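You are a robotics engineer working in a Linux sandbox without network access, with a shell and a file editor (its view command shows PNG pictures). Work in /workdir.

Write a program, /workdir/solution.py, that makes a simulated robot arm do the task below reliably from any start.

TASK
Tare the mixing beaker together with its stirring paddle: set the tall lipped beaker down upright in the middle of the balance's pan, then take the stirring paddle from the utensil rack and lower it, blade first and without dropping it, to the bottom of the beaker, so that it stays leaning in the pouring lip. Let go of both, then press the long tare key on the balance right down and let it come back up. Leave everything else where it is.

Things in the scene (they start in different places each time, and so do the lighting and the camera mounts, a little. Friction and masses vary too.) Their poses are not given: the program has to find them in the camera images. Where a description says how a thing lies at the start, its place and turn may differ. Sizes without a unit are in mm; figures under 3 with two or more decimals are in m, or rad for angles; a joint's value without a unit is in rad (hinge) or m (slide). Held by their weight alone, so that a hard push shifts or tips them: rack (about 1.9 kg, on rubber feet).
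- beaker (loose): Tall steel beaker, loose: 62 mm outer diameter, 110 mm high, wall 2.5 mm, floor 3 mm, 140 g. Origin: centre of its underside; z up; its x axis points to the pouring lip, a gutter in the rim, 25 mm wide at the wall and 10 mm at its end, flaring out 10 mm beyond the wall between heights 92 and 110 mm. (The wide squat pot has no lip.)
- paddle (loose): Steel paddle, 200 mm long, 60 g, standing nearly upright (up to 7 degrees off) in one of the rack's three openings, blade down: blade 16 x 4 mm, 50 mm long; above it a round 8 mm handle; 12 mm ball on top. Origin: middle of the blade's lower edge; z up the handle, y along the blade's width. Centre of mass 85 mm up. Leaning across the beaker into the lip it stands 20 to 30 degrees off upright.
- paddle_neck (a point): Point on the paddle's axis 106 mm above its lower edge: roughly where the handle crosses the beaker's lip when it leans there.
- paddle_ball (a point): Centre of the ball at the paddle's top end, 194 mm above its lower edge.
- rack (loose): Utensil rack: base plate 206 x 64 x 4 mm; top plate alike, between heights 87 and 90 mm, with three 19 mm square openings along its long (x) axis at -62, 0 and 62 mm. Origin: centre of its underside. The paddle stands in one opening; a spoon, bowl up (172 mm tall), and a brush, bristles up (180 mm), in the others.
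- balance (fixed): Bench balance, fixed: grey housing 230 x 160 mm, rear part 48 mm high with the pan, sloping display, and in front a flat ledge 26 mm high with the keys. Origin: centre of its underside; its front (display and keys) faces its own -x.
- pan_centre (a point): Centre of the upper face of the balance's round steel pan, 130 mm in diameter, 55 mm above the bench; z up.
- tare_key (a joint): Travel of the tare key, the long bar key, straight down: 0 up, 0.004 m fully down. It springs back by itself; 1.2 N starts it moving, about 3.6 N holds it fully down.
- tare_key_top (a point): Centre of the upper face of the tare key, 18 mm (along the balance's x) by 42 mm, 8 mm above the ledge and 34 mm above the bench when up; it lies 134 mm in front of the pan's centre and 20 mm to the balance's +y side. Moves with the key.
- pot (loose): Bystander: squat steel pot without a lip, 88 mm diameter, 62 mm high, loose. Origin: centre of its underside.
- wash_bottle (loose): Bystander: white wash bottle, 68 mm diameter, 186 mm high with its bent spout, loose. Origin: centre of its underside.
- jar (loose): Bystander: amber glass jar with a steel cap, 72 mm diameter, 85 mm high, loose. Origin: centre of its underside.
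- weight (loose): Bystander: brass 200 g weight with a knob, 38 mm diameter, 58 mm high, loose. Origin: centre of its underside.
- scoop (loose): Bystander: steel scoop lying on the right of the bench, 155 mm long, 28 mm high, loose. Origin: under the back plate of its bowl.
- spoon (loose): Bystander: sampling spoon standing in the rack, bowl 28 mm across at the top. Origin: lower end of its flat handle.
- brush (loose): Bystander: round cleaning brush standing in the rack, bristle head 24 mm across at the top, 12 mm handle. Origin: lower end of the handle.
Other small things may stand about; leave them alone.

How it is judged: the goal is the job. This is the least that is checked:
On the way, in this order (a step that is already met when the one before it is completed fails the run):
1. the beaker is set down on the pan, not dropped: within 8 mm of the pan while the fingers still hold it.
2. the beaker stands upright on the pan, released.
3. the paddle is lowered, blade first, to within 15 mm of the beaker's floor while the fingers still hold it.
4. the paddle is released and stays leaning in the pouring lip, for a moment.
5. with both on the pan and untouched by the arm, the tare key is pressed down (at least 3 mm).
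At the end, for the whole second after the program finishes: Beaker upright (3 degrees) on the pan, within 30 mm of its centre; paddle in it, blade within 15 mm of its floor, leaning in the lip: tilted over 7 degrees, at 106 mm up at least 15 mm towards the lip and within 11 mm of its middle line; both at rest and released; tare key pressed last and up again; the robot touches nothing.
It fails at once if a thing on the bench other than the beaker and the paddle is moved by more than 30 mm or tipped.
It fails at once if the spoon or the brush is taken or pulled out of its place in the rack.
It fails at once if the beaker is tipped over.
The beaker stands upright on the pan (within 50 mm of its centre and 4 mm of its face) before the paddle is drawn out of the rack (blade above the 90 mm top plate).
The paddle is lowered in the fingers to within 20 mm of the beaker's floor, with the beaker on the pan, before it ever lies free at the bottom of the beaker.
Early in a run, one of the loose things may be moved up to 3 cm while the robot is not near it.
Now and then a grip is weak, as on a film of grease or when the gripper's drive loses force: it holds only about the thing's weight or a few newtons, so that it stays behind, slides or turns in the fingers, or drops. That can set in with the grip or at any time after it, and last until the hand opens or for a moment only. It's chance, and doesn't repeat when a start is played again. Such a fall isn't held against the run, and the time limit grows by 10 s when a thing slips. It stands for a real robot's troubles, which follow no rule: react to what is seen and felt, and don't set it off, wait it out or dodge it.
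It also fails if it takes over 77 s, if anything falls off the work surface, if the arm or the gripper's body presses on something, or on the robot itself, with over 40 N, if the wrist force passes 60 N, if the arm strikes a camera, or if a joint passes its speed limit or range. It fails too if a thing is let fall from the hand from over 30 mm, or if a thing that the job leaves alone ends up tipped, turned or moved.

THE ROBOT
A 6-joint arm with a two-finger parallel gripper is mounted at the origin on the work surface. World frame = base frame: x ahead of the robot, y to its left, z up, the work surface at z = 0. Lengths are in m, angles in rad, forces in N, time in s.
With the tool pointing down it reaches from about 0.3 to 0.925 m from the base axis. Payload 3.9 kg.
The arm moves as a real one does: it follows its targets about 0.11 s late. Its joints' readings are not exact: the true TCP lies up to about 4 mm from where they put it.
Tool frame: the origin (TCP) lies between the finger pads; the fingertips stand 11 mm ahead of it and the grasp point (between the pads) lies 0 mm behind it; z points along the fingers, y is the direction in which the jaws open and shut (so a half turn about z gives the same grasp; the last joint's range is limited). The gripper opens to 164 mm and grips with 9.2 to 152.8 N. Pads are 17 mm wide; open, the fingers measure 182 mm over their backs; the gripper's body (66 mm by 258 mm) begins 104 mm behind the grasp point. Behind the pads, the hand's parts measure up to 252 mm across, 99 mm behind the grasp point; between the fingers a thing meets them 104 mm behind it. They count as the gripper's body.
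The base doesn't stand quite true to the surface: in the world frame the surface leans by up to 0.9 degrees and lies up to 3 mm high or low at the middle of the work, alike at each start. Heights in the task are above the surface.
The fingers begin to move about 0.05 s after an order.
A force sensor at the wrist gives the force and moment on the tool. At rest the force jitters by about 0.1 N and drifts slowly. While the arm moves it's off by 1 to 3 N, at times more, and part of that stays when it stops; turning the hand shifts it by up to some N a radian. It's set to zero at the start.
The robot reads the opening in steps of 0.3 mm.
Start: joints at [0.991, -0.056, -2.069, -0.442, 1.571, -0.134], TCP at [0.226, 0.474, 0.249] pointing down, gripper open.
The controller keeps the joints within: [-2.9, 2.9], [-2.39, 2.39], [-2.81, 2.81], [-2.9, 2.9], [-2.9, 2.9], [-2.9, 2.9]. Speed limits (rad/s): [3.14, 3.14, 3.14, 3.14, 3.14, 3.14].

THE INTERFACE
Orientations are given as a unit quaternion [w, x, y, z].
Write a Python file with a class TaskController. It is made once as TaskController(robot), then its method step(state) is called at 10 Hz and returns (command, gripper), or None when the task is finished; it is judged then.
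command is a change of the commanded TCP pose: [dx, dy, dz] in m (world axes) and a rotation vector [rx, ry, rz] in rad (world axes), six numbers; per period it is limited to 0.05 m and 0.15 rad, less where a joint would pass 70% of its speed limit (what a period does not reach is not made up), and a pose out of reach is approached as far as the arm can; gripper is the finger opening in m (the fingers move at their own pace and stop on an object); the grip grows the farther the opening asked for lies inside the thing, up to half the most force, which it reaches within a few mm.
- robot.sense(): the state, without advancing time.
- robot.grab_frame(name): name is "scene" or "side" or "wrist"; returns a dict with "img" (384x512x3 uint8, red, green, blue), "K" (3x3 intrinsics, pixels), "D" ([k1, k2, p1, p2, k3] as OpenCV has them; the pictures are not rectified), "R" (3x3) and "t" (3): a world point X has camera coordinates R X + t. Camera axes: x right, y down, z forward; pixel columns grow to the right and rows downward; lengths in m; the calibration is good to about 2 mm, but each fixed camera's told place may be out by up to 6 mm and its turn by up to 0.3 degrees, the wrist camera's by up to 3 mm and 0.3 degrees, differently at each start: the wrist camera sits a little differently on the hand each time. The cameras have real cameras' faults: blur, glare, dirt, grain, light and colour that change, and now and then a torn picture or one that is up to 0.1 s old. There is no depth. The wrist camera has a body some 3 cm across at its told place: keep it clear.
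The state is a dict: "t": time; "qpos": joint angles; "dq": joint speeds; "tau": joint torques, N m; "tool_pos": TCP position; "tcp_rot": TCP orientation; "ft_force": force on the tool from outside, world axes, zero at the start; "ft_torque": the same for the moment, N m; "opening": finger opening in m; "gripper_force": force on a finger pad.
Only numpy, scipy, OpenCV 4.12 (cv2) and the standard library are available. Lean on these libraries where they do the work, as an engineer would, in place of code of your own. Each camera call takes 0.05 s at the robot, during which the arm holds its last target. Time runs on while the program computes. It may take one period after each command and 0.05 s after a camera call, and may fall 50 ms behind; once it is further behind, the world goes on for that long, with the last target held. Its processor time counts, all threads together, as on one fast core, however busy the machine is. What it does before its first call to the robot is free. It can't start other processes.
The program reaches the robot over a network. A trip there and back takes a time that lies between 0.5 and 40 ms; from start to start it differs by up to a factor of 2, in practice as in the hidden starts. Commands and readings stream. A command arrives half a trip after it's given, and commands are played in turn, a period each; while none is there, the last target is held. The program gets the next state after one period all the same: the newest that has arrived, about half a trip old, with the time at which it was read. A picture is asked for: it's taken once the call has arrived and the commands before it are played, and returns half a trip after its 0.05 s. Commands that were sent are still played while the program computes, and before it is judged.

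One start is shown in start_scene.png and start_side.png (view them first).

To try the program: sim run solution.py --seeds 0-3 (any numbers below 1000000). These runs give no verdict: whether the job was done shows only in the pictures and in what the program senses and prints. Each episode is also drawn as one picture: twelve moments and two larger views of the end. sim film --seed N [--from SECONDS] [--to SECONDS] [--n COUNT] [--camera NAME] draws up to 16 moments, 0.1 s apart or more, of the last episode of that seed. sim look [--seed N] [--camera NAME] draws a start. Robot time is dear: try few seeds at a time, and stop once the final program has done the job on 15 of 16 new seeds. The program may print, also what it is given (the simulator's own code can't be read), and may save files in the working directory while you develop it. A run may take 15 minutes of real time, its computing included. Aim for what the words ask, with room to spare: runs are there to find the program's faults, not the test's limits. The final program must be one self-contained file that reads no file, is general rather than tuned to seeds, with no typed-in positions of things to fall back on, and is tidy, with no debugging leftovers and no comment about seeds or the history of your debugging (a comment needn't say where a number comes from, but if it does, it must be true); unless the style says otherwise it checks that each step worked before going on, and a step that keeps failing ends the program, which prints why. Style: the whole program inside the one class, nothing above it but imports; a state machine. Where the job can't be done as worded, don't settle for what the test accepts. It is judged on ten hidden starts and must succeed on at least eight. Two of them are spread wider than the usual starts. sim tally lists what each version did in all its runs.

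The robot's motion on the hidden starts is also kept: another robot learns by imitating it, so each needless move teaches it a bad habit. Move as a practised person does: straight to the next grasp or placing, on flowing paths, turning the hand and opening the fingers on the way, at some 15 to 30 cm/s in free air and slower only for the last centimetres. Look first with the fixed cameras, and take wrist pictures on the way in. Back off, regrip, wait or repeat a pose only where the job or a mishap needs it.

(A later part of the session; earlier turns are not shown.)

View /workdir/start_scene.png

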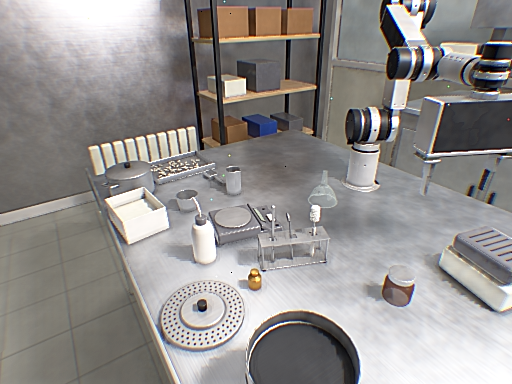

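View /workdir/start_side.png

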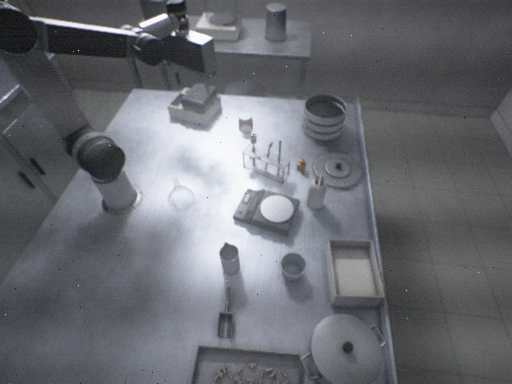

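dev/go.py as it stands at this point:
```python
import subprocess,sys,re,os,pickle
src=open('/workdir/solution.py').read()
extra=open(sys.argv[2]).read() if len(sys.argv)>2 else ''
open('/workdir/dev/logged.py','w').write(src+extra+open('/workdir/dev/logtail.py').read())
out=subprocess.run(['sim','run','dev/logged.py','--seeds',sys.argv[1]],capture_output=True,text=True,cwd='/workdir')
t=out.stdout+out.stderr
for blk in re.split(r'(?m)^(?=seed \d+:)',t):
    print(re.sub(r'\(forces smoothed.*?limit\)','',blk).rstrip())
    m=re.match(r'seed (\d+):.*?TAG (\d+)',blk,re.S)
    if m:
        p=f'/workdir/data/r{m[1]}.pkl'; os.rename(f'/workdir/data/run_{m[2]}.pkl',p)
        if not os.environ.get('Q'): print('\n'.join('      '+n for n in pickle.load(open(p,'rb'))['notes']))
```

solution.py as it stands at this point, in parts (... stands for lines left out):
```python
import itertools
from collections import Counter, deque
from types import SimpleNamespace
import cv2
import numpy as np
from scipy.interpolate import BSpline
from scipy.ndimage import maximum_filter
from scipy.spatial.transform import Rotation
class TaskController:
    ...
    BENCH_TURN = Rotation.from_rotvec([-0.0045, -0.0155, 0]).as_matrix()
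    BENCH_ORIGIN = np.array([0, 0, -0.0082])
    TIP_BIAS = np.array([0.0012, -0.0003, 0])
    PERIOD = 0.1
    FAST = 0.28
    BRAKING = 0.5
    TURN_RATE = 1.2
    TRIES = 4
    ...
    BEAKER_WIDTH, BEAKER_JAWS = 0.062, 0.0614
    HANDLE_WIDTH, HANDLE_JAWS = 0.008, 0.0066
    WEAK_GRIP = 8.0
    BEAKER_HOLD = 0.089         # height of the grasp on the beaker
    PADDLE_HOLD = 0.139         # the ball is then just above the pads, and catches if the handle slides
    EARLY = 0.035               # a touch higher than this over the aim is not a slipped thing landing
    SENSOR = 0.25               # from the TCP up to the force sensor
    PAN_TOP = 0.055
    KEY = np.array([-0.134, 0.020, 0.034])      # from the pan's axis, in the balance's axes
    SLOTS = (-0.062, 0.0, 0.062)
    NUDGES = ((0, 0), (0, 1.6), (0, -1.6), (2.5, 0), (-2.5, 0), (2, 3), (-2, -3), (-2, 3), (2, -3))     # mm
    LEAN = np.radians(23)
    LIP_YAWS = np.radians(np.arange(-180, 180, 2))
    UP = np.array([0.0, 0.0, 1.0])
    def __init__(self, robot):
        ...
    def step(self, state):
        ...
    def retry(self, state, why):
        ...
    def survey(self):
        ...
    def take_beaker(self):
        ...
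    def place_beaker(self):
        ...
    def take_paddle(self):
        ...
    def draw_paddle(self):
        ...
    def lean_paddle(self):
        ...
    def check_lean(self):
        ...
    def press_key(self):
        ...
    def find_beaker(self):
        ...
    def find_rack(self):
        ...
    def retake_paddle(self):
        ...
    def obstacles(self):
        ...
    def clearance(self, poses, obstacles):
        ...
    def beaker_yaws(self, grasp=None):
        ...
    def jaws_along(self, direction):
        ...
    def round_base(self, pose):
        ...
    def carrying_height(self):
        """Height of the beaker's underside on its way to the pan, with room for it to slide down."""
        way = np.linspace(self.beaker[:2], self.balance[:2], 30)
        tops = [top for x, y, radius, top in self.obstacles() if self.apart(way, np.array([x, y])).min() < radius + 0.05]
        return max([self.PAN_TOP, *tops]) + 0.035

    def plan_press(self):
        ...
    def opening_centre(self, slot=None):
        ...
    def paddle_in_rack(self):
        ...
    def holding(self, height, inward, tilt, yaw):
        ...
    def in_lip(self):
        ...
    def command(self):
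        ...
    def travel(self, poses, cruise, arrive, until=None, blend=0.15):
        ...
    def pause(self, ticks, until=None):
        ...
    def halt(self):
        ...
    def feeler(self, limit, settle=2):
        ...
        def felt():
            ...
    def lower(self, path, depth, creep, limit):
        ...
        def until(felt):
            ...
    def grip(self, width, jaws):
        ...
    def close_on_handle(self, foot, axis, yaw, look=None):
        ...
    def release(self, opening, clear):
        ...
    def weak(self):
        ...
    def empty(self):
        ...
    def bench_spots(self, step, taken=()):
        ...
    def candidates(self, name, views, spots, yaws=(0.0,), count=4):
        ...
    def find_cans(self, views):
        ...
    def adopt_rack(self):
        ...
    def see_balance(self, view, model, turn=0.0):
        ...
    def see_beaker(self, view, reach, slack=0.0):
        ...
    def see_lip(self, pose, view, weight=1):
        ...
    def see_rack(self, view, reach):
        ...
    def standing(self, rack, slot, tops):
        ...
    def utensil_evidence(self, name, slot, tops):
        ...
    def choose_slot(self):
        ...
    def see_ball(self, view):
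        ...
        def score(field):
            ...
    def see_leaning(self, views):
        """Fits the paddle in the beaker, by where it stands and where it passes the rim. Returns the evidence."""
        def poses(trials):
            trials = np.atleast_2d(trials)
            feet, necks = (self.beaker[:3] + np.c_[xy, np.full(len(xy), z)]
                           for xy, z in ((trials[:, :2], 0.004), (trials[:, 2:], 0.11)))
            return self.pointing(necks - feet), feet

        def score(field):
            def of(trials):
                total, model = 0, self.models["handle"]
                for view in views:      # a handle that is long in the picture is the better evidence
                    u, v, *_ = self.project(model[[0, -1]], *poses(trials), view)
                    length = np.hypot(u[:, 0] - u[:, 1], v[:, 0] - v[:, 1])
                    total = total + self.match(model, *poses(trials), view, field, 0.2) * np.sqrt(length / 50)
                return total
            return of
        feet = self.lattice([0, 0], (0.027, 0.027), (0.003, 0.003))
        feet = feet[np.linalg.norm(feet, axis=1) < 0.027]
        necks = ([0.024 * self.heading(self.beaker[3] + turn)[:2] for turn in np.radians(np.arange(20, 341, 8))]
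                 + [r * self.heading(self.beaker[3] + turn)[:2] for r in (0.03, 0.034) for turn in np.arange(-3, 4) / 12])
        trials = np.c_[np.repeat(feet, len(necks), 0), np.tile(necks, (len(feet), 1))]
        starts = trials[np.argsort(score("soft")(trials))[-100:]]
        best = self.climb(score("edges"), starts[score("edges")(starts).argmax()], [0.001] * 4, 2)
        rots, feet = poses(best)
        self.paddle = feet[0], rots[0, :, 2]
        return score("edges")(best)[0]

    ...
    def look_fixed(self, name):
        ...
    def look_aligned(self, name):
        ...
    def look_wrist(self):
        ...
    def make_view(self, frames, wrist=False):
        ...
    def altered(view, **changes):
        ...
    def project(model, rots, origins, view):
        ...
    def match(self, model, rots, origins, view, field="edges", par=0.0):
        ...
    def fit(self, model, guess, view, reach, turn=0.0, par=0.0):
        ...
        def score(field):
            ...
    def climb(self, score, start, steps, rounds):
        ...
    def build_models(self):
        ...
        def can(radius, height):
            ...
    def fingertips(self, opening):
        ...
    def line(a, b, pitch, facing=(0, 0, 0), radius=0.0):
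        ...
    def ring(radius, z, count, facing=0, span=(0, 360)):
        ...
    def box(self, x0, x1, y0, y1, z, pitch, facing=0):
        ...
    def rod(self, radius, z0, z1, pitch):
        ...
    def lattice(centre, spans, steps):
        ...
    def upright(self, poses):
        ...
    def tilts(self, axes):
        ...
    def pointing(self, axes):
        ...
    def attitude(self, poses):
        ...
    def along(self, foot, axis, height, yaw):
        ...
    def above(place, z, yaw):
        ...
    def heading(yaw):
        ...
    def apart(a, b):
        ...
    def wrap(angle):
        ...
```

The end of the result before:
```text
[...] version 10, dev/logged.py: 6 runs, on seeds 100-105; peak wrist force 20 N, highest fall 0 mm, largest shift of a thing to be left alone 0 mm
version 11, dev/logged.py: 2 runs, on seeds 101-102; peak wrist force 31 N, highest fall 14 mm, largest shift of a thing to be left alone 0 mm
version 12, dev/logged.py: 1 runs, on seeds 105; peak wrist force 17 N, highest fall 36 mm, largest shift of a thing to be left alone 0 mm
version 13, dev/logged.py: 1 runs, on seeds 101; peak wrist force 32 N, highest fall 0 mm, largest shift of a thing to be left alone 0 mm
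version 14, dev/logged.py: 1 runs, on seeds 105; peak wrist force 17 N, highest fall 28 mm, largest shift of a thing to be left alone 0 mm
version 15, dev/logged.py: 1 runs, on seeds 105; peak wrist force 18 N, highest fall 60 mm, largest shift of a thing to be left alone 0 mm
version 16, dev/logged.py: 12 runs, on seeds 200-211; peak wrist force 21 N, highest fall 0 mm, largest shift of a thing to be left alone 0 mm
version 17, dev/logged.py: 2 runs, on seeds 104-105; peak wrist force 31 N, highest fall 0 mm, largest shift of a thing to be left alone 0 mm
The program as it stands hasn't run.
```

```bash
cd /workdir && python3 - <<'E'
s=open('solution.py').read()
a='''        tops = [top for x, y, radius, top in self.obstacles() if self.apart(way, np.array([x, y])).min() < radius + 0.05]
'''
b='''        tops = [top for x, y, radius, top in self.obstacles()
                if self.apart(way, np.array([x, y])).min() < radius + 0.05]
'''
assert a in s; s=s.replace(a,b)
a='''                 + [r * self.heading(self.beaker[3] + turn)[:2] for r in (0.03, 0.034) for turn in np.arange(-3, 4) / 12])
'''
b='''                 + [radius * self.heading(self.beaker[3] + turn)[:2]
                    for radius in (0.03, 0.034) for turn in np.arange(-3, 4) / 12])
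'''
assert a in s; s=s.replace(a,b)
open('solution.py','w').write(s)
E
sed -n 1,348p solution.py; sed -n 830,920p solution.py
```

```text
import itertools
from collections import Counter, deque
from types import SimpleNamespace

import cv2
import numpy as np
from scipy.interpolate import BSpline
from scipy.ndimage import maximum_filter
from scipy.spatial.transform import Rotation


class TaskController:
    """Puts the beaker on the balance, leans the paddle in its lip and presses the tare key.

    A state machine: each state is a generator that yields once per control period and returns
    the name of the next state, or None to end.

        survey -> take_beaker -> place_beaker -> take_paddle -> draw_paddle
               -> lean_paddle -> check_lean -> press_key
        after a mishap: find_beaker, find_rack, retake_paddle

    Things are found by matching wire models with the edges in the pictures. Everything is in the
    bench frame (z = 0 on the surface). A thing's pose is [x, y, z, yaw]; the hand's pose is
    [x, y, z, tilt about x, tilt about y, yaw], with no tilt when it points straight down.
    """

    # Calibration of the cell: the surface in the world frame, measured by touch, and the offset
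    # of the fingertips' outline in the wrist picture from where their model puts it.
    BENCH_TURN = Rotation.from_rotvec([-0.0045, -0.0155, 0]).as_matrix()
    BENCH_ORIGIN = np.array([0, 0, -0.0082])
    TIP_BIAS = np.array([0.0012, -0.0003, 0])

    PERIOD = 0.1
    FAST = 0.28
    BRAKING = 0.5
    TURN_RATE = 1.2
    TRIES = 4

    # The fingers are asked a little inside a thing, for a grip of some 20 N: it then slides in
    # them before a bump can overload the wrist.
    BEAKER_WIDTH, BEAKER_JAWS = 0.062, 0.0614
    HANDLE_WIDTH, HANDLE_JAWS = 0.008, 0.0066
    WEAK_GRIP = 8.0
    BEAKER_HOLD = 0.089         # height of the grasp on the beaker
    PADDLE_HOLD = 0.139         # the ball is then just above the pads, and catches if the handle slides
    EARLY = 0.035               # a touch higher than this over the aim is not a slipped thing landing
    SENSOR = 0.25               # from the TCP up to the force sensor
    PAN_TOP = 0.055
    KEY = np.array([-0.134, 0.020, 0.034])      # from the pan's axis, in the balance's axes
    SLOTS = (-0.062, 0.0, 0.062)
    NUDGES = ((0, 0), (0, 1.6), (0, -1.6), (2.5, 0), (-2.5, 0), (2, 3), (-2, -3), (-2, 3), (2, -3))     # mm
    LEAN = np.radians(23)
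    LIP_YAWS = np.radians(np.arange(-180, 180, 2))
    UP = np.array([0.0, 0.0, 1.0])

    def __init__(self, robot):
        self.robot = robot
        self.models = self.build_models()
        self.state, self.action = "survey", None
        self.failures = Counter()
        self.empty_spots = []
        self.sent = None
        self.mount = None
        self.mount_shifts = self.lattice([-0.001, 0, 0], (0.006, 0.006, 0), (0.0003, 0.0003, 0))
        self.mount_votes = -np.linalg.norm(self.mount_shifts, axis=1)

    def step(self, state):
        self.now = state
        self.tcp = self.BENCH_TURN.T @ (state["tool_pos"] - self.BENCH_ORIGIN)
        self.tool = self.BENCH_TURN.T @ Rotation.from_quat(state["tcp_rot"], scalar_first=True).as_matrix()
        if self.sent is None:
            yaw = np.arctan2(self.tool[1, 0], self.tool[0, 0])
            self.sent = self.goal = self.along(self.tcp, -self.tool[:, 2], 0, yaw)
            self.recent = deque([self.goal] * 3, 3)
            self.jaws = state["opening"]
        while self.state:
            self.action = self.action or getattr(self, self.state)()
            try:
                next(self.action)
                return self.command(), self.jaws
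            except StopIteration as end:
                self.state, self.action = end.value, None
        return None

    def retry(self, state, why):
        """The state that deals with a failed step, or None if that step keeps failing."""
        self.failures[why] += 1
        if self.failures[why] >= self.TRIES:
            print(f"Giving up after {self.TRIES} tries: {why}.")
            return None
        print(f"{why.capitalize()}; going on with {state}.")
        return state

    # ------------------------------------------------------------------ states

    def survey(self):
        """Finds the balance, the beaker, the rack and the tall bystanders with the fixed cameras."""
        self.fixed_views = views = [self.look_fixed("scene"), self.look_fixed("side")]
        self.look_wrist()
        pans = np.array([c.pose for c in self.candidates("pan", views, self.bench_spots(0.008), count=3)])
        balance = self.candidates("balance", views, pans, np.radians(np.arange(-180, 180, 6)), 1)[0]
        self.balance, self.cans = balance.pose, self.find_cans(views)
        if balance.score < 0.3 or "beaker" not in self.cans:
            yield
            return self.retry("survey", "the balance or the beaker is not to be seen")
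        self.beaker = self.cans["beaker"].copy()
        self.lips = np.zeros(len(self.LIP_YAWS))
        for view in views:
            self.see_lip(self.fit(self.models["beaker"], self.beaker, view, 0.009)[0], view)
        taken = [(pose, 0.075) for pose in self.cans.values()] + [(self.balance, 0.12)]
        spots, yaws = self.bench_spots(0.011, taken), np.radians(np.arange(-90, 90, 9))
        self.racks = [c.pose for c in self.candidates("rack", views, spots, yaws, 6)]
        self.adopt_rack()
        return "take_beaker"

    def take_beaker(self):
        """Comes down on the beaker, the jaws clear of its lip, and grips it."""
        self.jaws = 0.1
        base = self.beaker[2]
        yaw, _ = self.beaker_yaws()
        viewpoint = self.beaker[:3] - 0.025 * self.heading(yaw)      # the hand hides what lies behind it
        high = max(0.27, base + 0.22) if self.apart(self.goal, viewpoint) > 0.1 else base + 0.2
        path = [*self.round_base(self.above(viewpoint, high, yaw)), self.above(viewpoint, base + 0.2, yaw)]
        yield from self.travel(path, self.FAST, 0.12, blend=0.06)
        view = self.look_wrist()
        if not self.see_beaker(view, 0.036):
            return self.retry("find_beaker", "the beaker is not where it was")
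        if self.see_lip(self.beaker, view, 2) <= 0 and not self.failures["the lip is hidden"]:
            return self.retry("find_beaker", "the lip is hidden")
        yaw, _ = self.beaker_yaws()
        for _ in range(3):
            before = self.beaker.copy()
            yield from self.travel([self.above(before, min(self.goal[2], base + 0.155), yaw),
                                    self.above(before, base + 0.13, yaw)], 0.15, 0.08)
            view = self.look_wrist()
            if not self.see_beaker(view, 0.036):
                return self.retry("find_beaker", "the beaker is not where it was")
            self.see_lip(self.beaker, view)
            if self.apart(before, self.beaker) < 0.006:
                break
        self.jaws = 0.086
        grasp = self.above(self.beaker, base + self.BEAKER_HOLD, yaw)
        if (yield from self.travel([self.above(grasp, base + 0.12, yaw), grasp], 0.12, 0.05, self.feeler(8))):
            self.halt()
            return self.retry("find_beaker", "the fingers struck something at the beaker")
        yield
        if not (yield from self.grip(self.BEAKER_WIDTH, self.BEAKER_JAWS)):
            return self.retry("find_beaker", "the fingers did not close on the beaker")
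        return "place_beaker"

    def place_beaker(self):
        """Carries the beaker over the pan, sets it down by feel and lets go."""
        start = self.goal.copy()
        _, yaw = self.beaker_yaws(start[5])
        lip = self.beaker[3] + yaw - start[5]
        carry = self.BEAKER_HOLD + self.carrying_height()
        seat = self.BEAKER_HOLD + self.PAN_TOP
        yield from self.travel([self.above(start, carry, start[5]), self.above(self.balance, carry, yaw)],
                               self.FAST, 0.1, self.empty, blend=0.025)
        if not self.empty():
            self.see_balance(self.look_wrist(), "balance")
            path = [self.above(self.balance, seat + height, yaw) for height in (0.02, 0.004)]
            yield from self.lower(path, 0.012, 0.008, 3)
        if self.empty():
            self.beaker = np.r_[self.tcp[:2], 0, self.beaker[3] + self.sent[5] - start[5]]
            self.halt()
            return self.retry("find_beaker", "the beaker slipped out of the fingers")
        self.beaker = np.r_[self.tcp[:2], self.PAN_TOP, lip]
        self.lips = 1.5 * np.exp(-(self.wrap(self.LIP_YAWS - lip) / 0.3) ** 2)
        yield from self.release(0.086, 0.07)
        yield from self.travel([self.above(self.goal, 0.235, yaw)], self.FAST, 0.2)
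        seen = self.see_beaker(self.look_wrist(), 0.015, 0.006) or self.see_beaker(self.look_wrist(), 0.036, 0.006)
        if not seen or self.apart(self.beaker, self.balance) > 0.015:
            return self.retry("find_beaker", "the beaker does not stand in the middle of the pan")
        return "take_paddle"

    def take_paddle(self):
        """Comes down along the paddle, the jaws across the rack, and grips it below the ball."""
        self.jaws = 0.044
        yaw = self.rack[3]
        viewpoint = self.opening_centre() - 0.03 * self.heading(yaw)
        yield from self.travel([self.above(self.goal, 0.27, self.goal[5]), self.above(viewpoint, 0.255, yaw)],
                               self.FAST, 0.1, blend=0.03)
        if not self.see_rack(self.look_wrist(), 0.036):
            return self.retry("find_rack", "the rack is not where it was")
        self.choose_slot()
        yaw = self.rack[3]
        foot, axis = self.paddle_in_rack()
        yield from self.travel([self.along(foot, axis, 0.24, yaw), self.along(foot, axis, 0.213, yaw)], 0.15, 0.06)
        view = self.look_wrist()
        if not (self.see_rack(view, 0.009) and self.see_ball(view)):
            return self.retry("find_rack", "the paddle's ball is not to be seen")
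        if not (yield from self.close_on_handle(*self.paddle_in_rack(), yaw, lambda v: self.see_rack(v, 0.003))):
            return self.retry("find_rack", "the fingers did not close on the paddle")
        return "draw_paddle"

    def draw_paddle(self):
        """Draws the paddle up through the middle of its opening, which the blade only just passes."""
        grasp, yaw = self.goal.copy(), self.goal[5]
        ahead, across = self.heading(yaw), self.heading(yaw + np.pi / 2)
        foot, axis = self.paddle_in_rack()
        off_pad = (foot + self.PADDLE_HOLD * axis - self.tcp) @ ahead
        centre = self.opening_centre() - off_pad * ahead + self.sent[:3] - self.tcp
        self.hold, self.turned = self.tcp[2] - foot[2], 0.0
        for forward, sideways in self.NUDGES:
            line = centre + (forward * ahead + sideways * across) / 1e3
            yield from self.travel([self.above(line, min(self.goal[2] + 0.012, grasp[2] + 0.027), yaw),
                                    self.above(line, grasp[2] + 0.027, yaw)], 0.08, 0.04, self.weak)
            if self.weak():
                yield from self.travel([grasp], 0.03, 0.02, self.feeler(5))
                self.halt()
                return self.retry("find_rack", "the grip on the paddle gave way")
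            through, out = (self.above(line, grasp[2] + lift, yaw) for lift in (0.042, 0.1))
            caught = ((yield from self.travel([through], 0.035, 0.035, self.feeler(-3.5)))
                      or (yield from self.travel([out], 0.15, 0.15, self.feeler(-7))))
            if not caught:
                return "lean_paddle"
            print("The blade caught under the rack's plate; shifting it.")
            self.halt()
            yield from self.travel([self.above(line, self.goal[2] - 0.007, yaw)], 0.04, 0.04)
            yield from self.pause(2)
        yield from self.travel([grasp], 0.04, 0.02, self.feeler(5))
        self.halt()
        return self.retry("find_rack", "the blade does not pass the opening")

    def lean_paddle(self):
        """Lowers the paddle into the beaker, tilting it into the lip on the way down, and lets go."""
        yaw = self.jaws_along(self.beaker[3])
        if self.apart(self.goal, self.beaker) > 0.08:
            clear = self.hold + 0.21        # the blade passes over the spoon and the brush
            path = [self.above(self.goal, clear, self.goal[5]), self.above(self.beaker, clear, yaw),
                    self.holding(0.125, 0, 0, yaw)]
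            yield from self.travel(path, self.FAST, 0.1, self.empty, blend=0.025)
            if self.empty() and self.apart(self.tcp, self.beaker) > 0.04:
                return self.retry("find_rack", "the paddle slipped out of the fingers")
            view = self.look_wrist()
            mouth, evidence = self.fit(self.models["mouth"], self.beaker, view, 0.012, par=0.4)
            if evidence > 0.05:
                self.see_lip(mouth, view, 3)
        path = [self.holding(0.1, 0, 0.05, yaw), self.holding(0.04, 0.012, 0.85 * self.LEAN, yaw),
                self.holding(0.008, 0.016, self.LEAN, yaw)]
        before = self.now
        yield from self.lower([pose for pose in path if pose[2] < self.goal[2]], 0.012, 0.012, 2)
        self.lowered = not self.empty()
        if self.lowered and self.tcp[2] > path[-1][2] + self.EARLY:
            # The paddle has turned in the fingers; the moment of the bump tells which way.
            force, moment = (self.now[key] - before[key] for key in ("ft_force", "ft_torque"))
            moment = moment + np.cross((self.SENSOR + self.hold) * self.UP, force)
            self.turned -= 0.17 * np.sign(moment @ self.heading(yaw + np.pi / 2))
            path = [self.goal + [0, 0, 0.03, 0, 0, 0], self.holding(0.135, 0, 0, yaw)]
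            yield from self.travel(path, 0.1, 0.1, blend=0.005)
            return self.retry("lean_paddle", "the blade met the beaker's rim")
        yield from self.release(0.05, 0.028)
        yield from self.travel([self.goal - np.r_[0.085 * self.tool[:, 2], 0, 0, 0]], 0.2, 0.2)
        return "check_lean"

    def check_lean(self):
        """On the way to the key, checks that the paddle leans in the lip."""
        viewpoint = self.plan_press() + [0, 0, 0.09, 0, 0, 0]
        self.jaws = 0.0
        yield from self.travel([np.r_[viewpoint[:2], max(self.goal[2], 0.24), viewpoint[3:]], viewpoint],
                               self.FAST, 0.1, blend=0.05)
        view = self.look_wrist()
        self.see_balance(view, "pan_and_key", 0.08)
        if self.see_leaning([view]) > 0.18 and self.in_lip() and self.lowered:
            return "press_key"
        yield from self.pause(3)
        views = [self.look_wrist(), self.look_aligned("scene"), self.look_aligned("side")]
        self.see_balance(views[0], "pan_and_key", 0.08)
        self.see_beaker(views[0], 0.02, 0.003)
        if self.see_leaning(views) < 0.25:
            return self.retry("find_rack", "the paddle is not in the beaker")
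        if not self.lowered:
            return self.retry("retake_paddle", "the paddle fell into the beaker")
        return "press_key" if self.in_lip() else self.retry("retake_paddle", "the paddle does not lean in the lip")

    def press_key(self):
        """Presses the tare key to its stop with the closed fingers and lets it come up."""
        touch = self.plan_press()
        rise = np.array([0, 0, 1, 0, 0, 0])
        yield from self.travel([touch + 0.03 * rise, touch + 0.005 * rise], 0.15, 0.03, self.feeler(8))
        stop = self.feeler(5, 4)
        pressed = ((yield from self.travel([touch], 0.015, 0.015, stop))
                   or (yield from self.travel([touch - 0.009 * rise], 0.005, 0.005, stop)))
        depth = touch[2] - self.tcp[2]
        self.halt()
        yield
        yield from self.travel([touch + 0.05 * rise], 0.15, 0.1)
        yield from self.pause(2)
        if pressed and 0.0015 < depth < 0.007:
            print("Done: beaker and paddle are on the pan and the tare key has been pressed.")
            return None
        self.see_balance(self.look_wrist(), "pan_and_key", 0.08)
        return self.retry("press_key", "the tare key did not go right down")

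    def find_beaker(self):
        """Lets go, stands back and looks for the beaker on the bench and on the pan."""
        yaw = self.goal[5]
        yield from self.release(0.1, 0.07)
        viewpoint = self.beaker[:3] - 0.05 * self.heading(yaw)
        yield from self.travel([self.above(self.goal, max(self.goal[2], 0.25), yaw), self.above(viewpoint, 0.25, yaw)],
                               self.FAST, 0.1, blend=0.025)
        yield from self.pause(2)
        view = self.look_wrist()
        on_bench = self.fit(self.models["mouth"], np.r_[self.beaker[:2], 0, 0], view, 0.08, par=0.45)
        on_pan = self.fit(self.models["mouth"], np.r_[self.balance[:2], self.PAN_TOP, 0], view, 0.05, par=0.45)
        pose, evidence = max(on_bench, on_pan, key=lambda found: found[1])
        if evidence > 0:
            self.beaker[:3] = pose[:3]
            self.lips = 0.3 * np.cos(self.LIP_YAWS - self.beaker[3])
            self.see_lip(self.beaker, view, 3)
            return "take_beaker"
        self.empty_spots.append((self.beaker.copy(), 0.04))
        cans = self.find_cans([self.look_fixed("scene"), self.look_fixed("side")])
        self.beaker[:3] = cans.get("beaker", self.beaker)[:3]
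        return self.retry("find_beaker", "no upright beaker is to be seen")

    def find_rack(self):
        """Lets go, stands back and looks at the whole rack for the paddle."""
        yield from self.release(0.044, 0.02)
        viewpoint = self.above(self.rack[:3] - 0.05 * self.heading(self.rack[3]), 0.27, self.rack[3])
        yield from self.travel([self.above(self.goal, 0.27, self.goal[5]), viewpoint], self.FAST, 0.1, blend=0.02)
        yield from self.pause(2)
        if not self.see_rack(self.look_wrist(), 0.04):
            self.racks = [pose for pose in self.racks if self.apart(pose, self.rack) > 0.04] or self.racks
            self.adopt_rack()
            return self.retry("find_rack", "no rack is to be seen")
        self.rack_views = self.rack_views[:2] + self.rack_views[-1:] * 3
        self.choose_slot()
        return "take_paddle"

    def retake_paddle(self):
        """Grips a paddle that stands in the beaker but not in its lip, and stands it upright."""
        self.jaws = 0.05
        foot, axis = self.paddle
        yaw = self.jaws_along(np.arctan2(axis[1], axis[0]))
        yield from self.travel([self.above(self.goal, 0.31, self.goal[5]), self.along(foot, axis, 0.28, yaw),
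                                self.along(foot, axis, 0.22, yaw)], self.FAST, 0.1, blend=0.025)
        if (yield from self.close_on_handle(foot, axis, yaw)):
            self.hold, self.turned = self.PADDLE_HOLD, 0.0
            yield from self.travel([self.goal + [0, 0, 0.02, 0, 0, 0],
                                    self.above(self.beaker, self.PAN_TOP + self.hold + 0.05, yaw)], 0.1, 0.1)
            return "lean_paddle"
        yield from self.release(0.05, 0.028)
        yield from self.travel([self.along(foot, axis, 0.25, yaw)], 0.2, 0.2)
        return self.retry("check_lean", "the fingers did not close on the paddle")

    # ------------------------------------------------------------------ planning
            plate=box(-103, 103, -32, 32, 89.5, 6) + holes,
            rack_base=box(-103, 103, -32, 32, 3, 8) + posts,
            handle=rod(4, 115, 186, 6) + ball,
            paddle=rod(4, 90, 150, 10) + rod(4, 150, 188, 5) + ball,
            brush=rod(12, 138, 178, 8) + ring(12, 180, 12) + rod(6, 90, 115, 12))
        return {name: np.array(rows, np.float32) for name, rows in models.items()}

    def fingertips(self, opening):
        """The fingertips' outline as the wrist camera sees it, in the tool frame."""
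        rows, y = [], opening * 500
        for side in (-1, 1):
            rows += self.line((8.5, side * (y + 1.5), 11), (8.5, side * (y + 7), 11), 1.1)
            rows += self.line((7, side * y, 11), (-3, side * y, 11), 1.5)
            rows += self.line((8.5, side * (y + 8), 8), (8.5, side * (y + 9), -20), 5)
        return np.array(rows, np.float32)

    @staticmethod
    def line(a, b, pitch, facing=(0, 0, 0), radius=0.0):
        a, b = np.array(a, float), np.array(b, float)
        length = np.linalg.norm(b - a)
        count = max(1, round(length / pitch))
        return [[*(a + (b - a) * (i + 0.5) / count) / 1e3, *(b - a) / length, *facing, radius / 1e3]
                for i in range(count)]

    @staticmethod
    def ring(radius, z, count, facing=0, span=(0, 360)):
        angles = np.radians(span[0] + (np.arange(count) + 0.5) / count * (span[1] - span[0]))
        return [[radius * c / 1e3, radius * s / 1e3, z / 1e3, -s, c, 0, facing * c, facing * s, 0, 0]
                for c, s in zip(np.cos(angles), np.sin(angles))]

    def box(self, x0, x1, y0, y1, z, pitch, facing=0):
        return (self.line((x0, y0, z), (x1, y0, z), pitch, (0, -facing, 0))
                + self.line((x0, y1, z), (x1, y1, z), pitch, (0, facing, 0))
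                + self.line((x0, y0, z), (x0, y1, z), pitch, (-facing, 0, 0))
                + self.line((x1, y0, z), (x1, y1, z), pitch, (facing, 0, 0)))

    def rod(self, radius, z0, z1, pitch):
        return [row for r in (radius, -radius) for row in self.line((0, 0, z0), (0, 0, z1), pitch, radius=r)]

    # ------------------------------------------------------------------ geometry

    @staticmethod
    def lattice(centre, spans, steps):
        axes = [np.arange(-round(span / step), round(span / step) + 1) * step if span else [0.0]
                for span, step in zip(spans, steps)]
        return np.stack(np.meshgrid(*axes, indexing="ij"), -1).reshape(-1, len(axes)) + centre

    def upright(self, poses):
        poses = np.atleast_2d(poses)
        return Rotation.from_rotvec(poses[:, 3:] * self.UP).as_matrix(), poses[:, :3]

    def tilts(self, axes):
        """Rotation vectors that tip the vertical over to these axes."""
        hinge = np.cross(self.UP, axes)
        size = np.linalg.norm(hinge, axis=-1, keepdims=True)
        return hinge * np.arctan2(size, axes[..., 2:]) / np.maximum(size, 1e-9)

    def pointing(self, axes):
        return Rotation.from_rotvec(self.tilts(axes)).as_matrix()

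    def attitude(self, poses):
        tilt = Rotation.from_rotvec(poses[..., 3:] * [1, 1, 0])
        return tilt * Rotation.from_rotvec(poses[..., 5:] * self.UP) * Rotation.from_rotvec([np.pi, 0, 0])

    def along(self, foot, axis, height, yaw):
        """The hand's pose `height` up an axis from its foot, pointing down that axis."""
        return np.r_[foot + height * axis, self.tilts(axis)[:2], yaw]

    @staticmethod
    def above(place, z, yaw):
        return np.array([place[0], place[1], z, 0, 0, yaw])

    @staticmethod
    def heading(yaw):
        return np.array([np.cos(yaw), np.sin(yaw), 0])

    @staticmethod
    def apart(a, b):
        return np.linalg.norm(a[..., :2] - b[..., :2], axis=-1)

    @staticmethod
    def wrap(angle):
        return (angle + np.pi) % (2 * np.pi) - np.pi
```

```bash
cd /workdir && python3 - <<'E'
s=open('solution.py').read()
a='''self.rack_views[-1:] * 3
'''
b='''self.rack_views[-1:] * 3      # the fresh picture outweighs the old
'''
assert a in s; s=s.replace(a,b)
open('solution.py','w').write(s)
E
awk 'length>120' solution.py; md5sum solution.py; sim run solution.py --seeds 300-307
```

```text
65dca9a68c719fa11180015cace2fe5d  solution.py
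seed 300: ran (25.1 s, 0.39 s of it while the program computed)
  peaks (forces smoothed over 0.04 s; joint_speed as a share of its limit): {'wrist_N': 19.91, 'joint_speed': 0.35}
  printed:
    The beaker slipped out of the fingers; going on with find_beaker.
    Done: beaker and paddle are on the pan and the tare key has been pressed.
seed 301: ran (21.52 s, 0.29 s of it while the program computed)
  peaks (forces smoothed over 0.04 s; joint_speed as a share of its limit): {'wrist_N': 18.55, 'joint_speed': 0.33}
  printed:
    Done: beaker and paddle are on the pan and the tare key has been pressed.
seed 302: ran (24.54 s, 0.4 s of it while the program computed)
  peaks (forces smoothed over 0.04 s; joint_speed as a share of its limit): {'wrist_N': 18.58, 'joint_speed': 0.42}
  printed:
    Done: beaker and paddle are on the pan and the tare key has been pressed.
seed 303: ran (15.12 s, 0.27 s of it while the program computed)
  peaks (forces smoothed over 0.04 s; joint_speed as a share of its limit): {'wrist_N': 8.62, 'joint_speed': 0.33}
  printed:
    The paddle's ball is not to be seen; going on with find_rack.
    The paddle's ball is not to be seen; going on with find_rack.
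    The paddle's ball is not to be seen; going on with find_rack.
    Giving up after 4 tries: the paddle's ball is not to be seen.
seed 304: ran (21.5 s, 0.38 s of it while the program computed)
  peaks (forces smoothed over 0.04 s; joint_speed as a share of its limit): {'wrist_N': 11.83, 'joint_speed': 0.36}
  printed:
    The fingers did not close on the paddle; going on with find_rack.
    The paddle's ball is not to be seen; going on with find_rack.
    The paddle's ball is not to be seen; going on with find_rack.
    The paddle's ball is not to be seen; going on with find_rack.
    Giving up after 4 tries: the paddle's ball is not to be seen.
seed 305: ran (21.85 s, 0.42 s of it while the program computed)
  peaks (forces smoothed over 0.04 s; joint_speed as a share of its limit): {'wrist_N': 17.51, 'joint_speed': 0.34}
  printed:
    Done: beaker and paddle are on the pan and the tare key has been pressed.
seed 306: ran (21.28 s, 0.34 s of it while the program computed)
  peaks (forces smoothed over 0.04 s; joint_speed as a share of its limit): {'wrist_N': 20.0, 'joint_speed': 0.28}
  printed:
    Done: beaker and paddle are on the pan and the tare key has been pressed.
seed 307: ran (15.99 s, 0.4 s of it while the program computed)
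  peaks (forces smoothed over 0.04 s; joint_speed as a share of its limit): {'wrist_N': 12.18, 'joint_speed': 0.3}
  printed:
    The paddle's ball is not to be seen; going on with find_rack.
    The paddle's ball is not to be seen; going on with find_rack.
    The paddle's ball is not to be seen; going on with find_rack.
    Giving up after 4 tries: the paddle's ball is not to be seen.
seed 300 drawn, picture: /workdir/pics/film_79_300.png
seed 301 drawn, picture: /workdir/pics/film_79_301.png
seed 302 drawn, picture: /workdir/pics/film_79_302.png
seed 303 drawn, picture: /workdir/pics/film_79_303.png
seed 304 drawn, picture: /workdir/pics/film_79_304.png
seed 305 drawn, picture: /workdir/pics/film_79_305.png
seed 306 drawn, picture: /workdir/pics/film_79_306.png
seed 307 drawn, picture: /workdir/pics/film_79_307.png
8 run
```

```bash
cd /workdir && cat dev/logtail.py; cat dev/fr.py; python3 dev/go.py 303-304; python3 dev/go.py 307-307
```

View /workdir/pics/film_79_303.png

```text

import pickle as _pk, time as _time
_Base = TaskController
class _Rob:
    def __init__(s, r, o): s.r=r; s.o=o
    def sense(s): return s.r.sense()
    def grab_frame(s, n):
        f=s.r.grab_frame(n); s.o._fr.append(dict(f,name=n,st=s.o.now,state=s.o.state)); return f
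class TaskController(_Base):
    def __init__(s, robot):
        s._fr=[]; s._log=[]; s._notes=[]; s._last=None; s._real=robot
        super().__init__(_Rob(robot,s))
    def note(s,*a):
        with np.printoptions(precision=4,suppress=True):
            s._notes.append('%5.1f '%s.now['t']+' '.join('%.4g'%x if isinstance(x,(float,np.floating)) else str(x) for x in a))
    def fit(s,m,g,v,*a,**k):
        p,e=super().fit(m,g,v,*a,**k); s._e=e; return p,e
    def climb(s,score,*a):
        b=super().climb(score,*a); s._c=score(b)[0] if len(b)!=3 else 0; return b
    def see_beaker(s,v,*r):
        o=super().see_beaker(v,*r); s.note('beaker',o,s.beaker,s._e); return o
    def see_balance(s,v,*m):
        super().see_balance(v,*m); s.note('balance',s.balance,s._e)
    def see_rack(s,v,r):
        o=super().see_rack(v,r); s.note('rack',o,s.rack,s._e,'hole',s.opening_centre()[:2]*1e3); return o
    def see_lip(s,p,v,w=1):
        o=super().see_lip(p,v,w); s.note('lip',np.degrees(s.beaker[3]),o); return o
    def see_ball(s,v):
        o=super().see_ball(v); q=[s.match(s.models[n],*s.standing(s.rack,s.slot,s.ball),v)[0] for n in('handle',)]
        s.note('ball',o,s.slot,s.ball*1e3,*q); return o
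    def see_leaning(s,v):
        o=super().see_leaning(v); f,a=s.paddle; R=Rotation.from_euler('z',-s.beaker[3])
        s.note('leaning',len(v),o,'foot',R.apply(f-s.beaker[:3])*1e3,'neck',R.apply(f+.106*a-s.beaker[:3])*1e3,'tilt',np.degrees(np.arccos(a[2]))); return o
    def adopt_rack(s):
        super().adopt_rack(); s.note('survey',s.balance,s.beaker,s.rack,s.slot)
    def choose_slot(s):
        super().choose_slot(); T=s.lattice([0,0],(.018,.018),(.002,.002)); s.note("slot",s.slot,s.ball*1e3,*[np.array([s.utensil_evidence(n,k,T).max() for k in s.SLOTS]).round(2) for n in ("paddle","brush")]) if s.state!="survey" else 0
    def halt(s):
        super().halt(); s.note('halt',s.tcp*1e3,s.now['ft_force'][2])
    def plan_press(s):
        o=super().plan_press(); s.note('press',o); return o
    def retry(s,a,b):
        s.note('RETRY',b); return super().retry(a,b)
    def step(s, st):
        try: out=super().step(st)
        except Exception:
            import traceback; traceback.print_exc(); out=None
        if s.state!=s._last: s.note('==',s.state); s._last=s.state
        s._log.append(dict(st,tool_pos=s.tcp,sent=s.sent.copy(),jaws=s.jaws,state=s.state))
        if out is None or st['t']>70:
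            for n in ('scene','side','wrist'): s.robot.grab_frame(n)
            tag='%08d'%(int(abs(s._fr[0]['t'][0])*1e8)%10**8)
            s.note('mount',s.mount_shifts[s.mount_votes.argmax()]*1e3)
            _pk.dump(dict(log=s._log,fr=s._fr,notes=s._notes),open('/workdir/data/run_%s.pkl'%tag,'wb'))
            print('TAG',tag); return None
        return out
import pickle,sys,numpy as np,cv2
ims=[]
for s in sys.argv[1].split(','):
    d=pickle.load(open(f'/workdir/data/r{s}.pkl','rb'))
    for f in d['fr'][5:]:
        if f['name']=='wrist' and (len(sys.argv)<3 or str(f['state']) in sys.argv[2]):
            im=cv2.resize(f['img'][110:230,195:330,::-1],None,fx=3,fy=3,interpolation=cv2.INTER_CUBIC)
            cv2.putText(im,'%s %.1f %s'%(s,f['st']['t'],f['state']),(4,350),0,.6,(0,255,255),1); ims.append(im)
while len(ims)%5: ims.append(ims[0]*0)
cv2.imwrite('/workdir/pics/z.png',np.vstack([np.hstack(ims[i:i+5]) for i in range(0,len(ims),5)]))

seed 303: ran (16.05 s, 0.3 s of it while the program computed)
  peaks : {'wrist_N': 8.28, 'joint_speed': 0.33}
  printed:
    The rack is not where it was; going on with find_rack.
    The paddle's ball is not to be seen; going on with find_rack.
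    The paddle's ball is not to be seen; going on with find_rack.
    The paddle's ball is not to be seen; going on with find_rack.
    Giving up after 4 tries: the paddle's ball is not to be seen.
    TAG 50647396
        0.0 lip -130 0.1091
        0.0 lip -124 0.1201
        0.0 survey [ 0.584  -0.058   0.     -0.1047] [ 0.418   0.138   0.     -2.1642] [ 0.74   -0.077   0.      1.1346] 0
        0.0 == take_beaker
        2.2 beaker True [ 0.4248  0.1425  0.     -2.1642] 0.4276
        2.2 lip -126 0.4597
        2.9 beaker True [ 0.4503  0.1575  0.     -2.1991] 0.4014
        2.9 lip -126 0.09467
        3.2 beaker True [ 0.45    0.158   0.     -2.1991] 0.4254
        3.2 lip -126 -0
        4.3 == place_beaker
        5.6 balance [ 0.589  -0.0548  0.     -0.1047] 0.2054
        6.8 halt [589.3252 -54.3995 144.6885] 5.168
        7.4 beaker True [ 0.5893 -0.0544  0.055  -1.9237] 0.2527
        7.4 == take_paddle
        8.2 rack False [ 0.74   -0.077   0.      1.1346] 0.0002308 hole [740. -77.]
        8.2 RETRY the rack is not where it was
        8.2 == find_rack
        8.7 rack True [ 0.748  -0.0405  0.      1.0246] 0.03824 hole [748.  -40.5]
        8.7 slot 0 [2. 6.] [-0.94 -0.42 -0.19] [-0.96 -0.47  0.57]
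        8.7 == take_paddle
        9.2 rack True [ 0.7488 -0.0472  0.      1.0721] 0.08054 hole [748.75 -47.25]
        9.2 slot 0 [2. 6.] [-1.24 -0.66 -0.33] [-1.22 -0.7   0.52]
        9.6 rack True [ 0.753  -0.0385  0.      1.0146] 0.04774 hole [753.  -38.5]
        9.6 ball False 0 [2. 6.] -0.05554
        9.6 RETRY the paddle's ball is not to be seen
        9.6 == find_rack
       10.4 rack True [ 0.7482 -0.0472  0.      1.0696] 0.07981 hole [748.25 -47.25]
       10.4 slot 0 [12. 10.] [-0.49 -0.32 -0.18] [-0.57 -0.15  0.34]
       10.4 == take_paddle
       10.6 rack True [ 0.7492 -0.0472  0.      1.0721] 0.07368 hole [749.25 -47.25]
       10.6 slot 0 [12. 10.] [-0.59 -0.45 -0.26] [-0.67 -0.11  0.52]
       11.2 rack True [ 0.7532 -0.0385  0.      1.0496] 0.0645 hole [753.25 -38.5 ]
       11.2 ball False 0 [12. 10.] 0.2911
       11.2 RETRY the paddle's ball is not to be seen
       11.2 == find_rack
       12.0 rack True [ 0.745  -0.0457  0.      1.0296] 0.03865 hole [745.   -45.75]
       12.0 slot 0 [12.  6.] [-0.55 -0.42 -0.09] [-0.58 -0.21  0.45]
       12.0 == take_paddle
       12.3 rack True [ 0.7492 -0.0472  0.      1.0821] 0.02618 hole [749.25 -47.25]
       12.3 slot -0.062 [-18.  -2.] [-0.63 -0.72 -0.01] [-0.69 -0.34  0.64]
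       12.9 rack True [ 0.7505 -0.033   0.      0.9946] 0.0533 hole [716.7178 -84.9881]
       12.9 ball False -0.062 [-18.  -2.] 0.002845
       12.9 RETRY the paddle's ball is not to be seen
       12.9 == find_rack
       13.7 rack True [ 0.7472 -0.045   0.      1.0321] 0.06834 hole [715.4407 -98.2181]
       13.7 slot 0 [ 8. 10.] [-0.69 -0.21 -0.11] [-0.73 -0.03  0.3 ]
       13.7 == take_paddle
       14.0 rack True [ 0.7467 -0.0442  0.      1.0296] 0.03765 hole [746.75 -44.25]
       14.0 slot 0 [ 8. 10.] [-0.8  -0.41 -0.01] [-0.79 -0.07  0.57]
       14.5 rack True [ 0.7407 -0.0497  0.      1.0446] 0.06788 hole [740.75 -49.75]
       14.5 ball False 0 [ 8. 10.] -0.1216
       14.5 RETRY the paddle's ball is not to be seen
       14.5 == None
       14.5 mount [-0.1  1.8  0. ]
seed 304: ran (21.47 s, 0.28 s of it while the program computed)
  peaks : {'wrist_N': 11.82, 'joint_speed': 0.36}
  printed:
    The fingers did not close on the paddle; going on with find_rack.
    The paddle's ball is not to be seen; going on with find_rack.
    The paddle's ball is not to be seen; going on with find_rack.
    The paddle's ball is not to be seen; going on with find_rack.
    Giving up after 4 tries: the paddle's ball is not to be seen.
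    TAG 51154893
seed 303 drawn, picture: /workdir/pics/film_81_303.png
seed 304 drawn, picture: /workdir/pics/film_81_304.png
2 run
        0.0 lip 84 0.1585
        0.0 lip 82 0.6264
        0.0 survey [0.626  0.094  0.     0.0347] [ 0.54   -0.352   0.      1.4312] [ 0.771  -0.029   0.      1.1696] 0
        0.0 == take_beaker
        4.0 beaker True [ 0.5643 -0.3555  0.      1.4312] 0.4293
        4.0 lip 82 0.33
        4.7 beaker True [ 0.5645 -0.3543  0.      1.4312] 0.3166
        4.7 lip 82 0.201
        5.7 == place_beaker
        7.7 balance [0.6288 0.1033 0.     0.0347] 0.2353
        8.9 halt [629.1316 103.5729 144.785 ] 6.365
        9.5 beaker True [0.6291 0.1036 0.055  1.4443] 0.1678
        9.5 == take_paddle
       10.6 rack True [0.7785 0.007  0.     1.0746] 0.07569 hole [778.5   7. ]
       10.6 slot 0 [-2. 16.] [-0.67  0.02 -0.37] [-0.52 -0.29 -0.42]
       11.3 rack True [ 0.7705 -0.0025  0.      1.0521] 0.07611 hole [770.5  -2.5]
       11.3 ball True 0 [-4.5  21.25] 0.4552
       12.3 rack False [ 0.7705 -0.0025  0.      1.0521] -0.003128 hole [770.5  -2.5]
       12.8 RETRY the fingers did not close on the paddle
       12.8 == find_rack
       14.0 rack True [ 0.7702 -0.003   0.      1.0546] 0.09685 hole [770.25  -3.  ]
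       14.0 slot 0 [-2.  8.] [-1.2  -0.26 -0.17] [-1.32 -0.34  0.33]
       14.0 == take_paddle
       14.3 rack True [ 0.7707 -0.003   0.      1.0646] 0.1277 hole [770.75  -3.  ]
       14.3 slot 0 [0. 8.] [-1.47 -0.46 -0.07] [-1.52 -0.34  0.52]
       14.8 rack True [ 0.7672 -0.0032  0.      1.0496] 0.09942 hole [767.25  -3.25]
       14.8 ball False 0 [0. 8.] 0.2469
       14.8 RETRY the paddle's ball is not to be seen
       14.8 == find_rack
       15.6 rack True [ 0.7685 -0.0037  0.      1.0521] 0.08503 hole [768.5   -3.75]
       15.6 slot 0 [0. 8.] [-1.15 -0.01 -0.22] [-1.21 -0.31  0.37]
       15.6 == take_paddle
       15.8 rack True [ 0.762  -0.0147  0.      0.9671] 0.1126 hole [762.   -14.75]
       15.8 slot 0 [0. 6.] [-1.26 -0.3  -0.47] [-1.35 -0.45  0.4 ]
       16.3 rack True [ 0.7608 -0.0123  0.      0.9421] 0.09699 hole [760.75 -12.25]
       16.3 ball False 0 [0. 6.] 0.03637
       16.3 RETRY the paddle's ball is not to be seen
       16.3 == find_rack
       17.0 rack True [ 0.7605 -0.0123  0.      0.9446] 0.1049 hole [760.5  -12.25]
       17.0 slot 0 [-2.  4.] [-0.93 -0.42 -0.23] [-1.14 -0.23  0.18]
       17.0 == take_paddle
       17.3 rack True [ 0.7608 -0.0125  0.      0.9521] 0.1185 hole [760.75 -12.5 ]
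       17.3 slot 0 [16.  4.] [-1.12 -0.55 -0.08] [-1.32 -0.2   0.43]
       17.9 rack True [ 0.7618 -0.0118  0.      0.8246] 0.08166 hole [761.75 -11.75]
       17.9 ball False 0 [16.  4.] -0.05069
       17.9 RETRY the paddle's ball is not to be seen
       17.9 == find_rack
       18.7 rack True [ 0.76   -0.0095  0.      0.8696] 0.07339 hole [760.   -9.5]
       18.7 slot 0.062 [10.  8.] [-0.87 -0.5  -0.3 ] [-1.06 -0.    0.11]
       18.7 == take_paddle
       19.3 rack True [ 0.7663 -0.0195  0.      1.0496] 0.1072 hole [797.1232  34.2666]
       19.3 slot 0 [-18. -10.] [-0.87 -0.65 -0.44] [-1.06 -0.27  0.14]
       19.9 rack True [ 0.7718 -0.009   0.      1.0371] 0.1306 hole [771.75  -9.  ]
       19.9 ball False 0 [-18. -10.] 0.1109
       19.9 RETRY the paddle's ball is not to be seen
       19.9 == None
       19.9 mount [ 0.8 -1.2  0. ]

seed 307: ran (16.31 s, 0.55 s of it while the program computed)
  peaks : {'wrist_N': 12.04, 'joint_speed': 0.3}
  printed:
    The paddle's ball is not to be seen; going on with find_rack.
    The paddle's ball is not to be seen; going on with find_rack.
    The paddle's ball is not to be seen; going on with find_rack.
    Giving up after 4 tries: the paddle's ball is not to be seen.
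    TAG 52012426
seed 307 drawn, picture: /workdir/pics/film_82_307.png
1 run
        0.0 lip -114 0.2404
        0.0 lip -114 -0.1472
        0.0 survey [ 0.592  -0.044   0.      0.2094] [ 0.484   0.186   0.     -1.9897] [ 0.512  -0.268   0.      0.0871] 0.062
        0.0 == take_beaker
        2.4 beaker True [ 0.485   0.1817  0.     -1.9897] 0.2382
        2.4 lip -116 0.5482
        3.0 beaker True [ 0.4858  0.1822  0.     -2.0246] 0.2107
        3.0 lip -116 -0
        4.1 == place_beaker
        5.4 balance [ 0.5922 -0.048   0.      0.2094] 0.09947
        6.6 halt [592.6879 -47.5421 144.8196] 5.95
        7.2 beaker True [ 0.5927 -0.0475  0.055  -1.6196] 0.2354
        7.2 == take_paddle
        8.2 rack True [ 0.5112 -0.2753  0.      0.0996] 0.1041 hole [ 572.9429 -269.0863]
        8.2 slot 0.062 [-4.  0.] [-0.05 -0.54  0.08] [ 0.37 -0.59 -0.6 ]
        8.7 rack True [ 0.509  -0.2768  0.      0.1196] 0.1097 hole [ 570.5573 -269.3537]
        8.7 ball False 0.062 [-4.  0.] 0.09639
        8.7 RETRY the paddle's ball is not to be seen
        8.7 == find_rack
        9.6 rack True [ 0.5092 -0.2743  0.      0.0846] 0.135 hole [ 571.0284 -269.0123]
        9.6 slot 0.062 [0. 2.] [-0.36 -0.65  0.64] [ 0.95 -0.91 -0.47]
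        9.6 == take_paddle
       10.2 rack True [ 0.511  -0.2743  0.      0.0846] 0.09248 hole [ 572.7784 -269.0123]
       10.2 slot 0.062 [0. 2.] [-0.36 -0.94  0.86] [ 0.95 -1.19 -0.66]
       10.8 rack True [ 0.5085 -0.2765  0.      0.1171] 0.1294 hole [ 570.0755 -269.2576]
       10.8 ball False 0.062 [0. 2.] 0.1808
       10.8 RETRY the paddle's ball is not to be seen
       10.8 == find_rack
       11.7 rack True [ 0.5097 -0.2745  0.      0.0821] 0.1169 hole [ 571.5413 -269.4168]
       11.7 slot 0.062 [-2.  2.] [-0.42 -0.69  0.63] [ 0.91 -0.91 -0.27]
       11.7 == take_paddle
       12.3 rack True [ 0.511  -0.2748  0.      0.0846] 0.0933 hole [ 572.7784 -269.5123]
       12.3 slot 0.062 [-2.  2.] [-0.42 -0.99  0.9 ] [ 0.91 -1.16 -0.5 ]
       12.8 rack True [ 0.5085 -0.2765  0.      0.1146] 0.1077 hole [ 570.0935 -269.4116]
       12.8 ball False 0.062 [-2.  2.] 0.144
       12.8 RETRY the paddle's ball is not to be seen
       12.8 == find_rack
       13.8 rack True [ 0.509  -0.2747  0.      0.0846] 0.1255 hole [ 570.7784 -269.5123]
       13.8 slot 0.062 [-2.  2.] [-0.47 -0.55  0.68] [ 0.91 -0.84 -0.24]
       13.8 == take_paddle
       14.3 rack True [ 0.5097 -0.275   0.      0.0896] 0.1027 hole [ 571.5014 -269.4535]
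       14.3 slot 0.062 [-2.  2.] [-0.47 -0.85  0.93] [ 0.91 -1.13 -0.47]
       14.8 rack True [ 0.5075 -0.2765  0.      0.1121] 0.1092 hole [ 569.111  -269.5656]
       14.8 ball False 0.062 [-2.  2.] 0.1302
       14.8 RETRY the paddle's ball is not to be seen
       14.8 == None
       14.8 mount [0.8 3.3 0. ]
```

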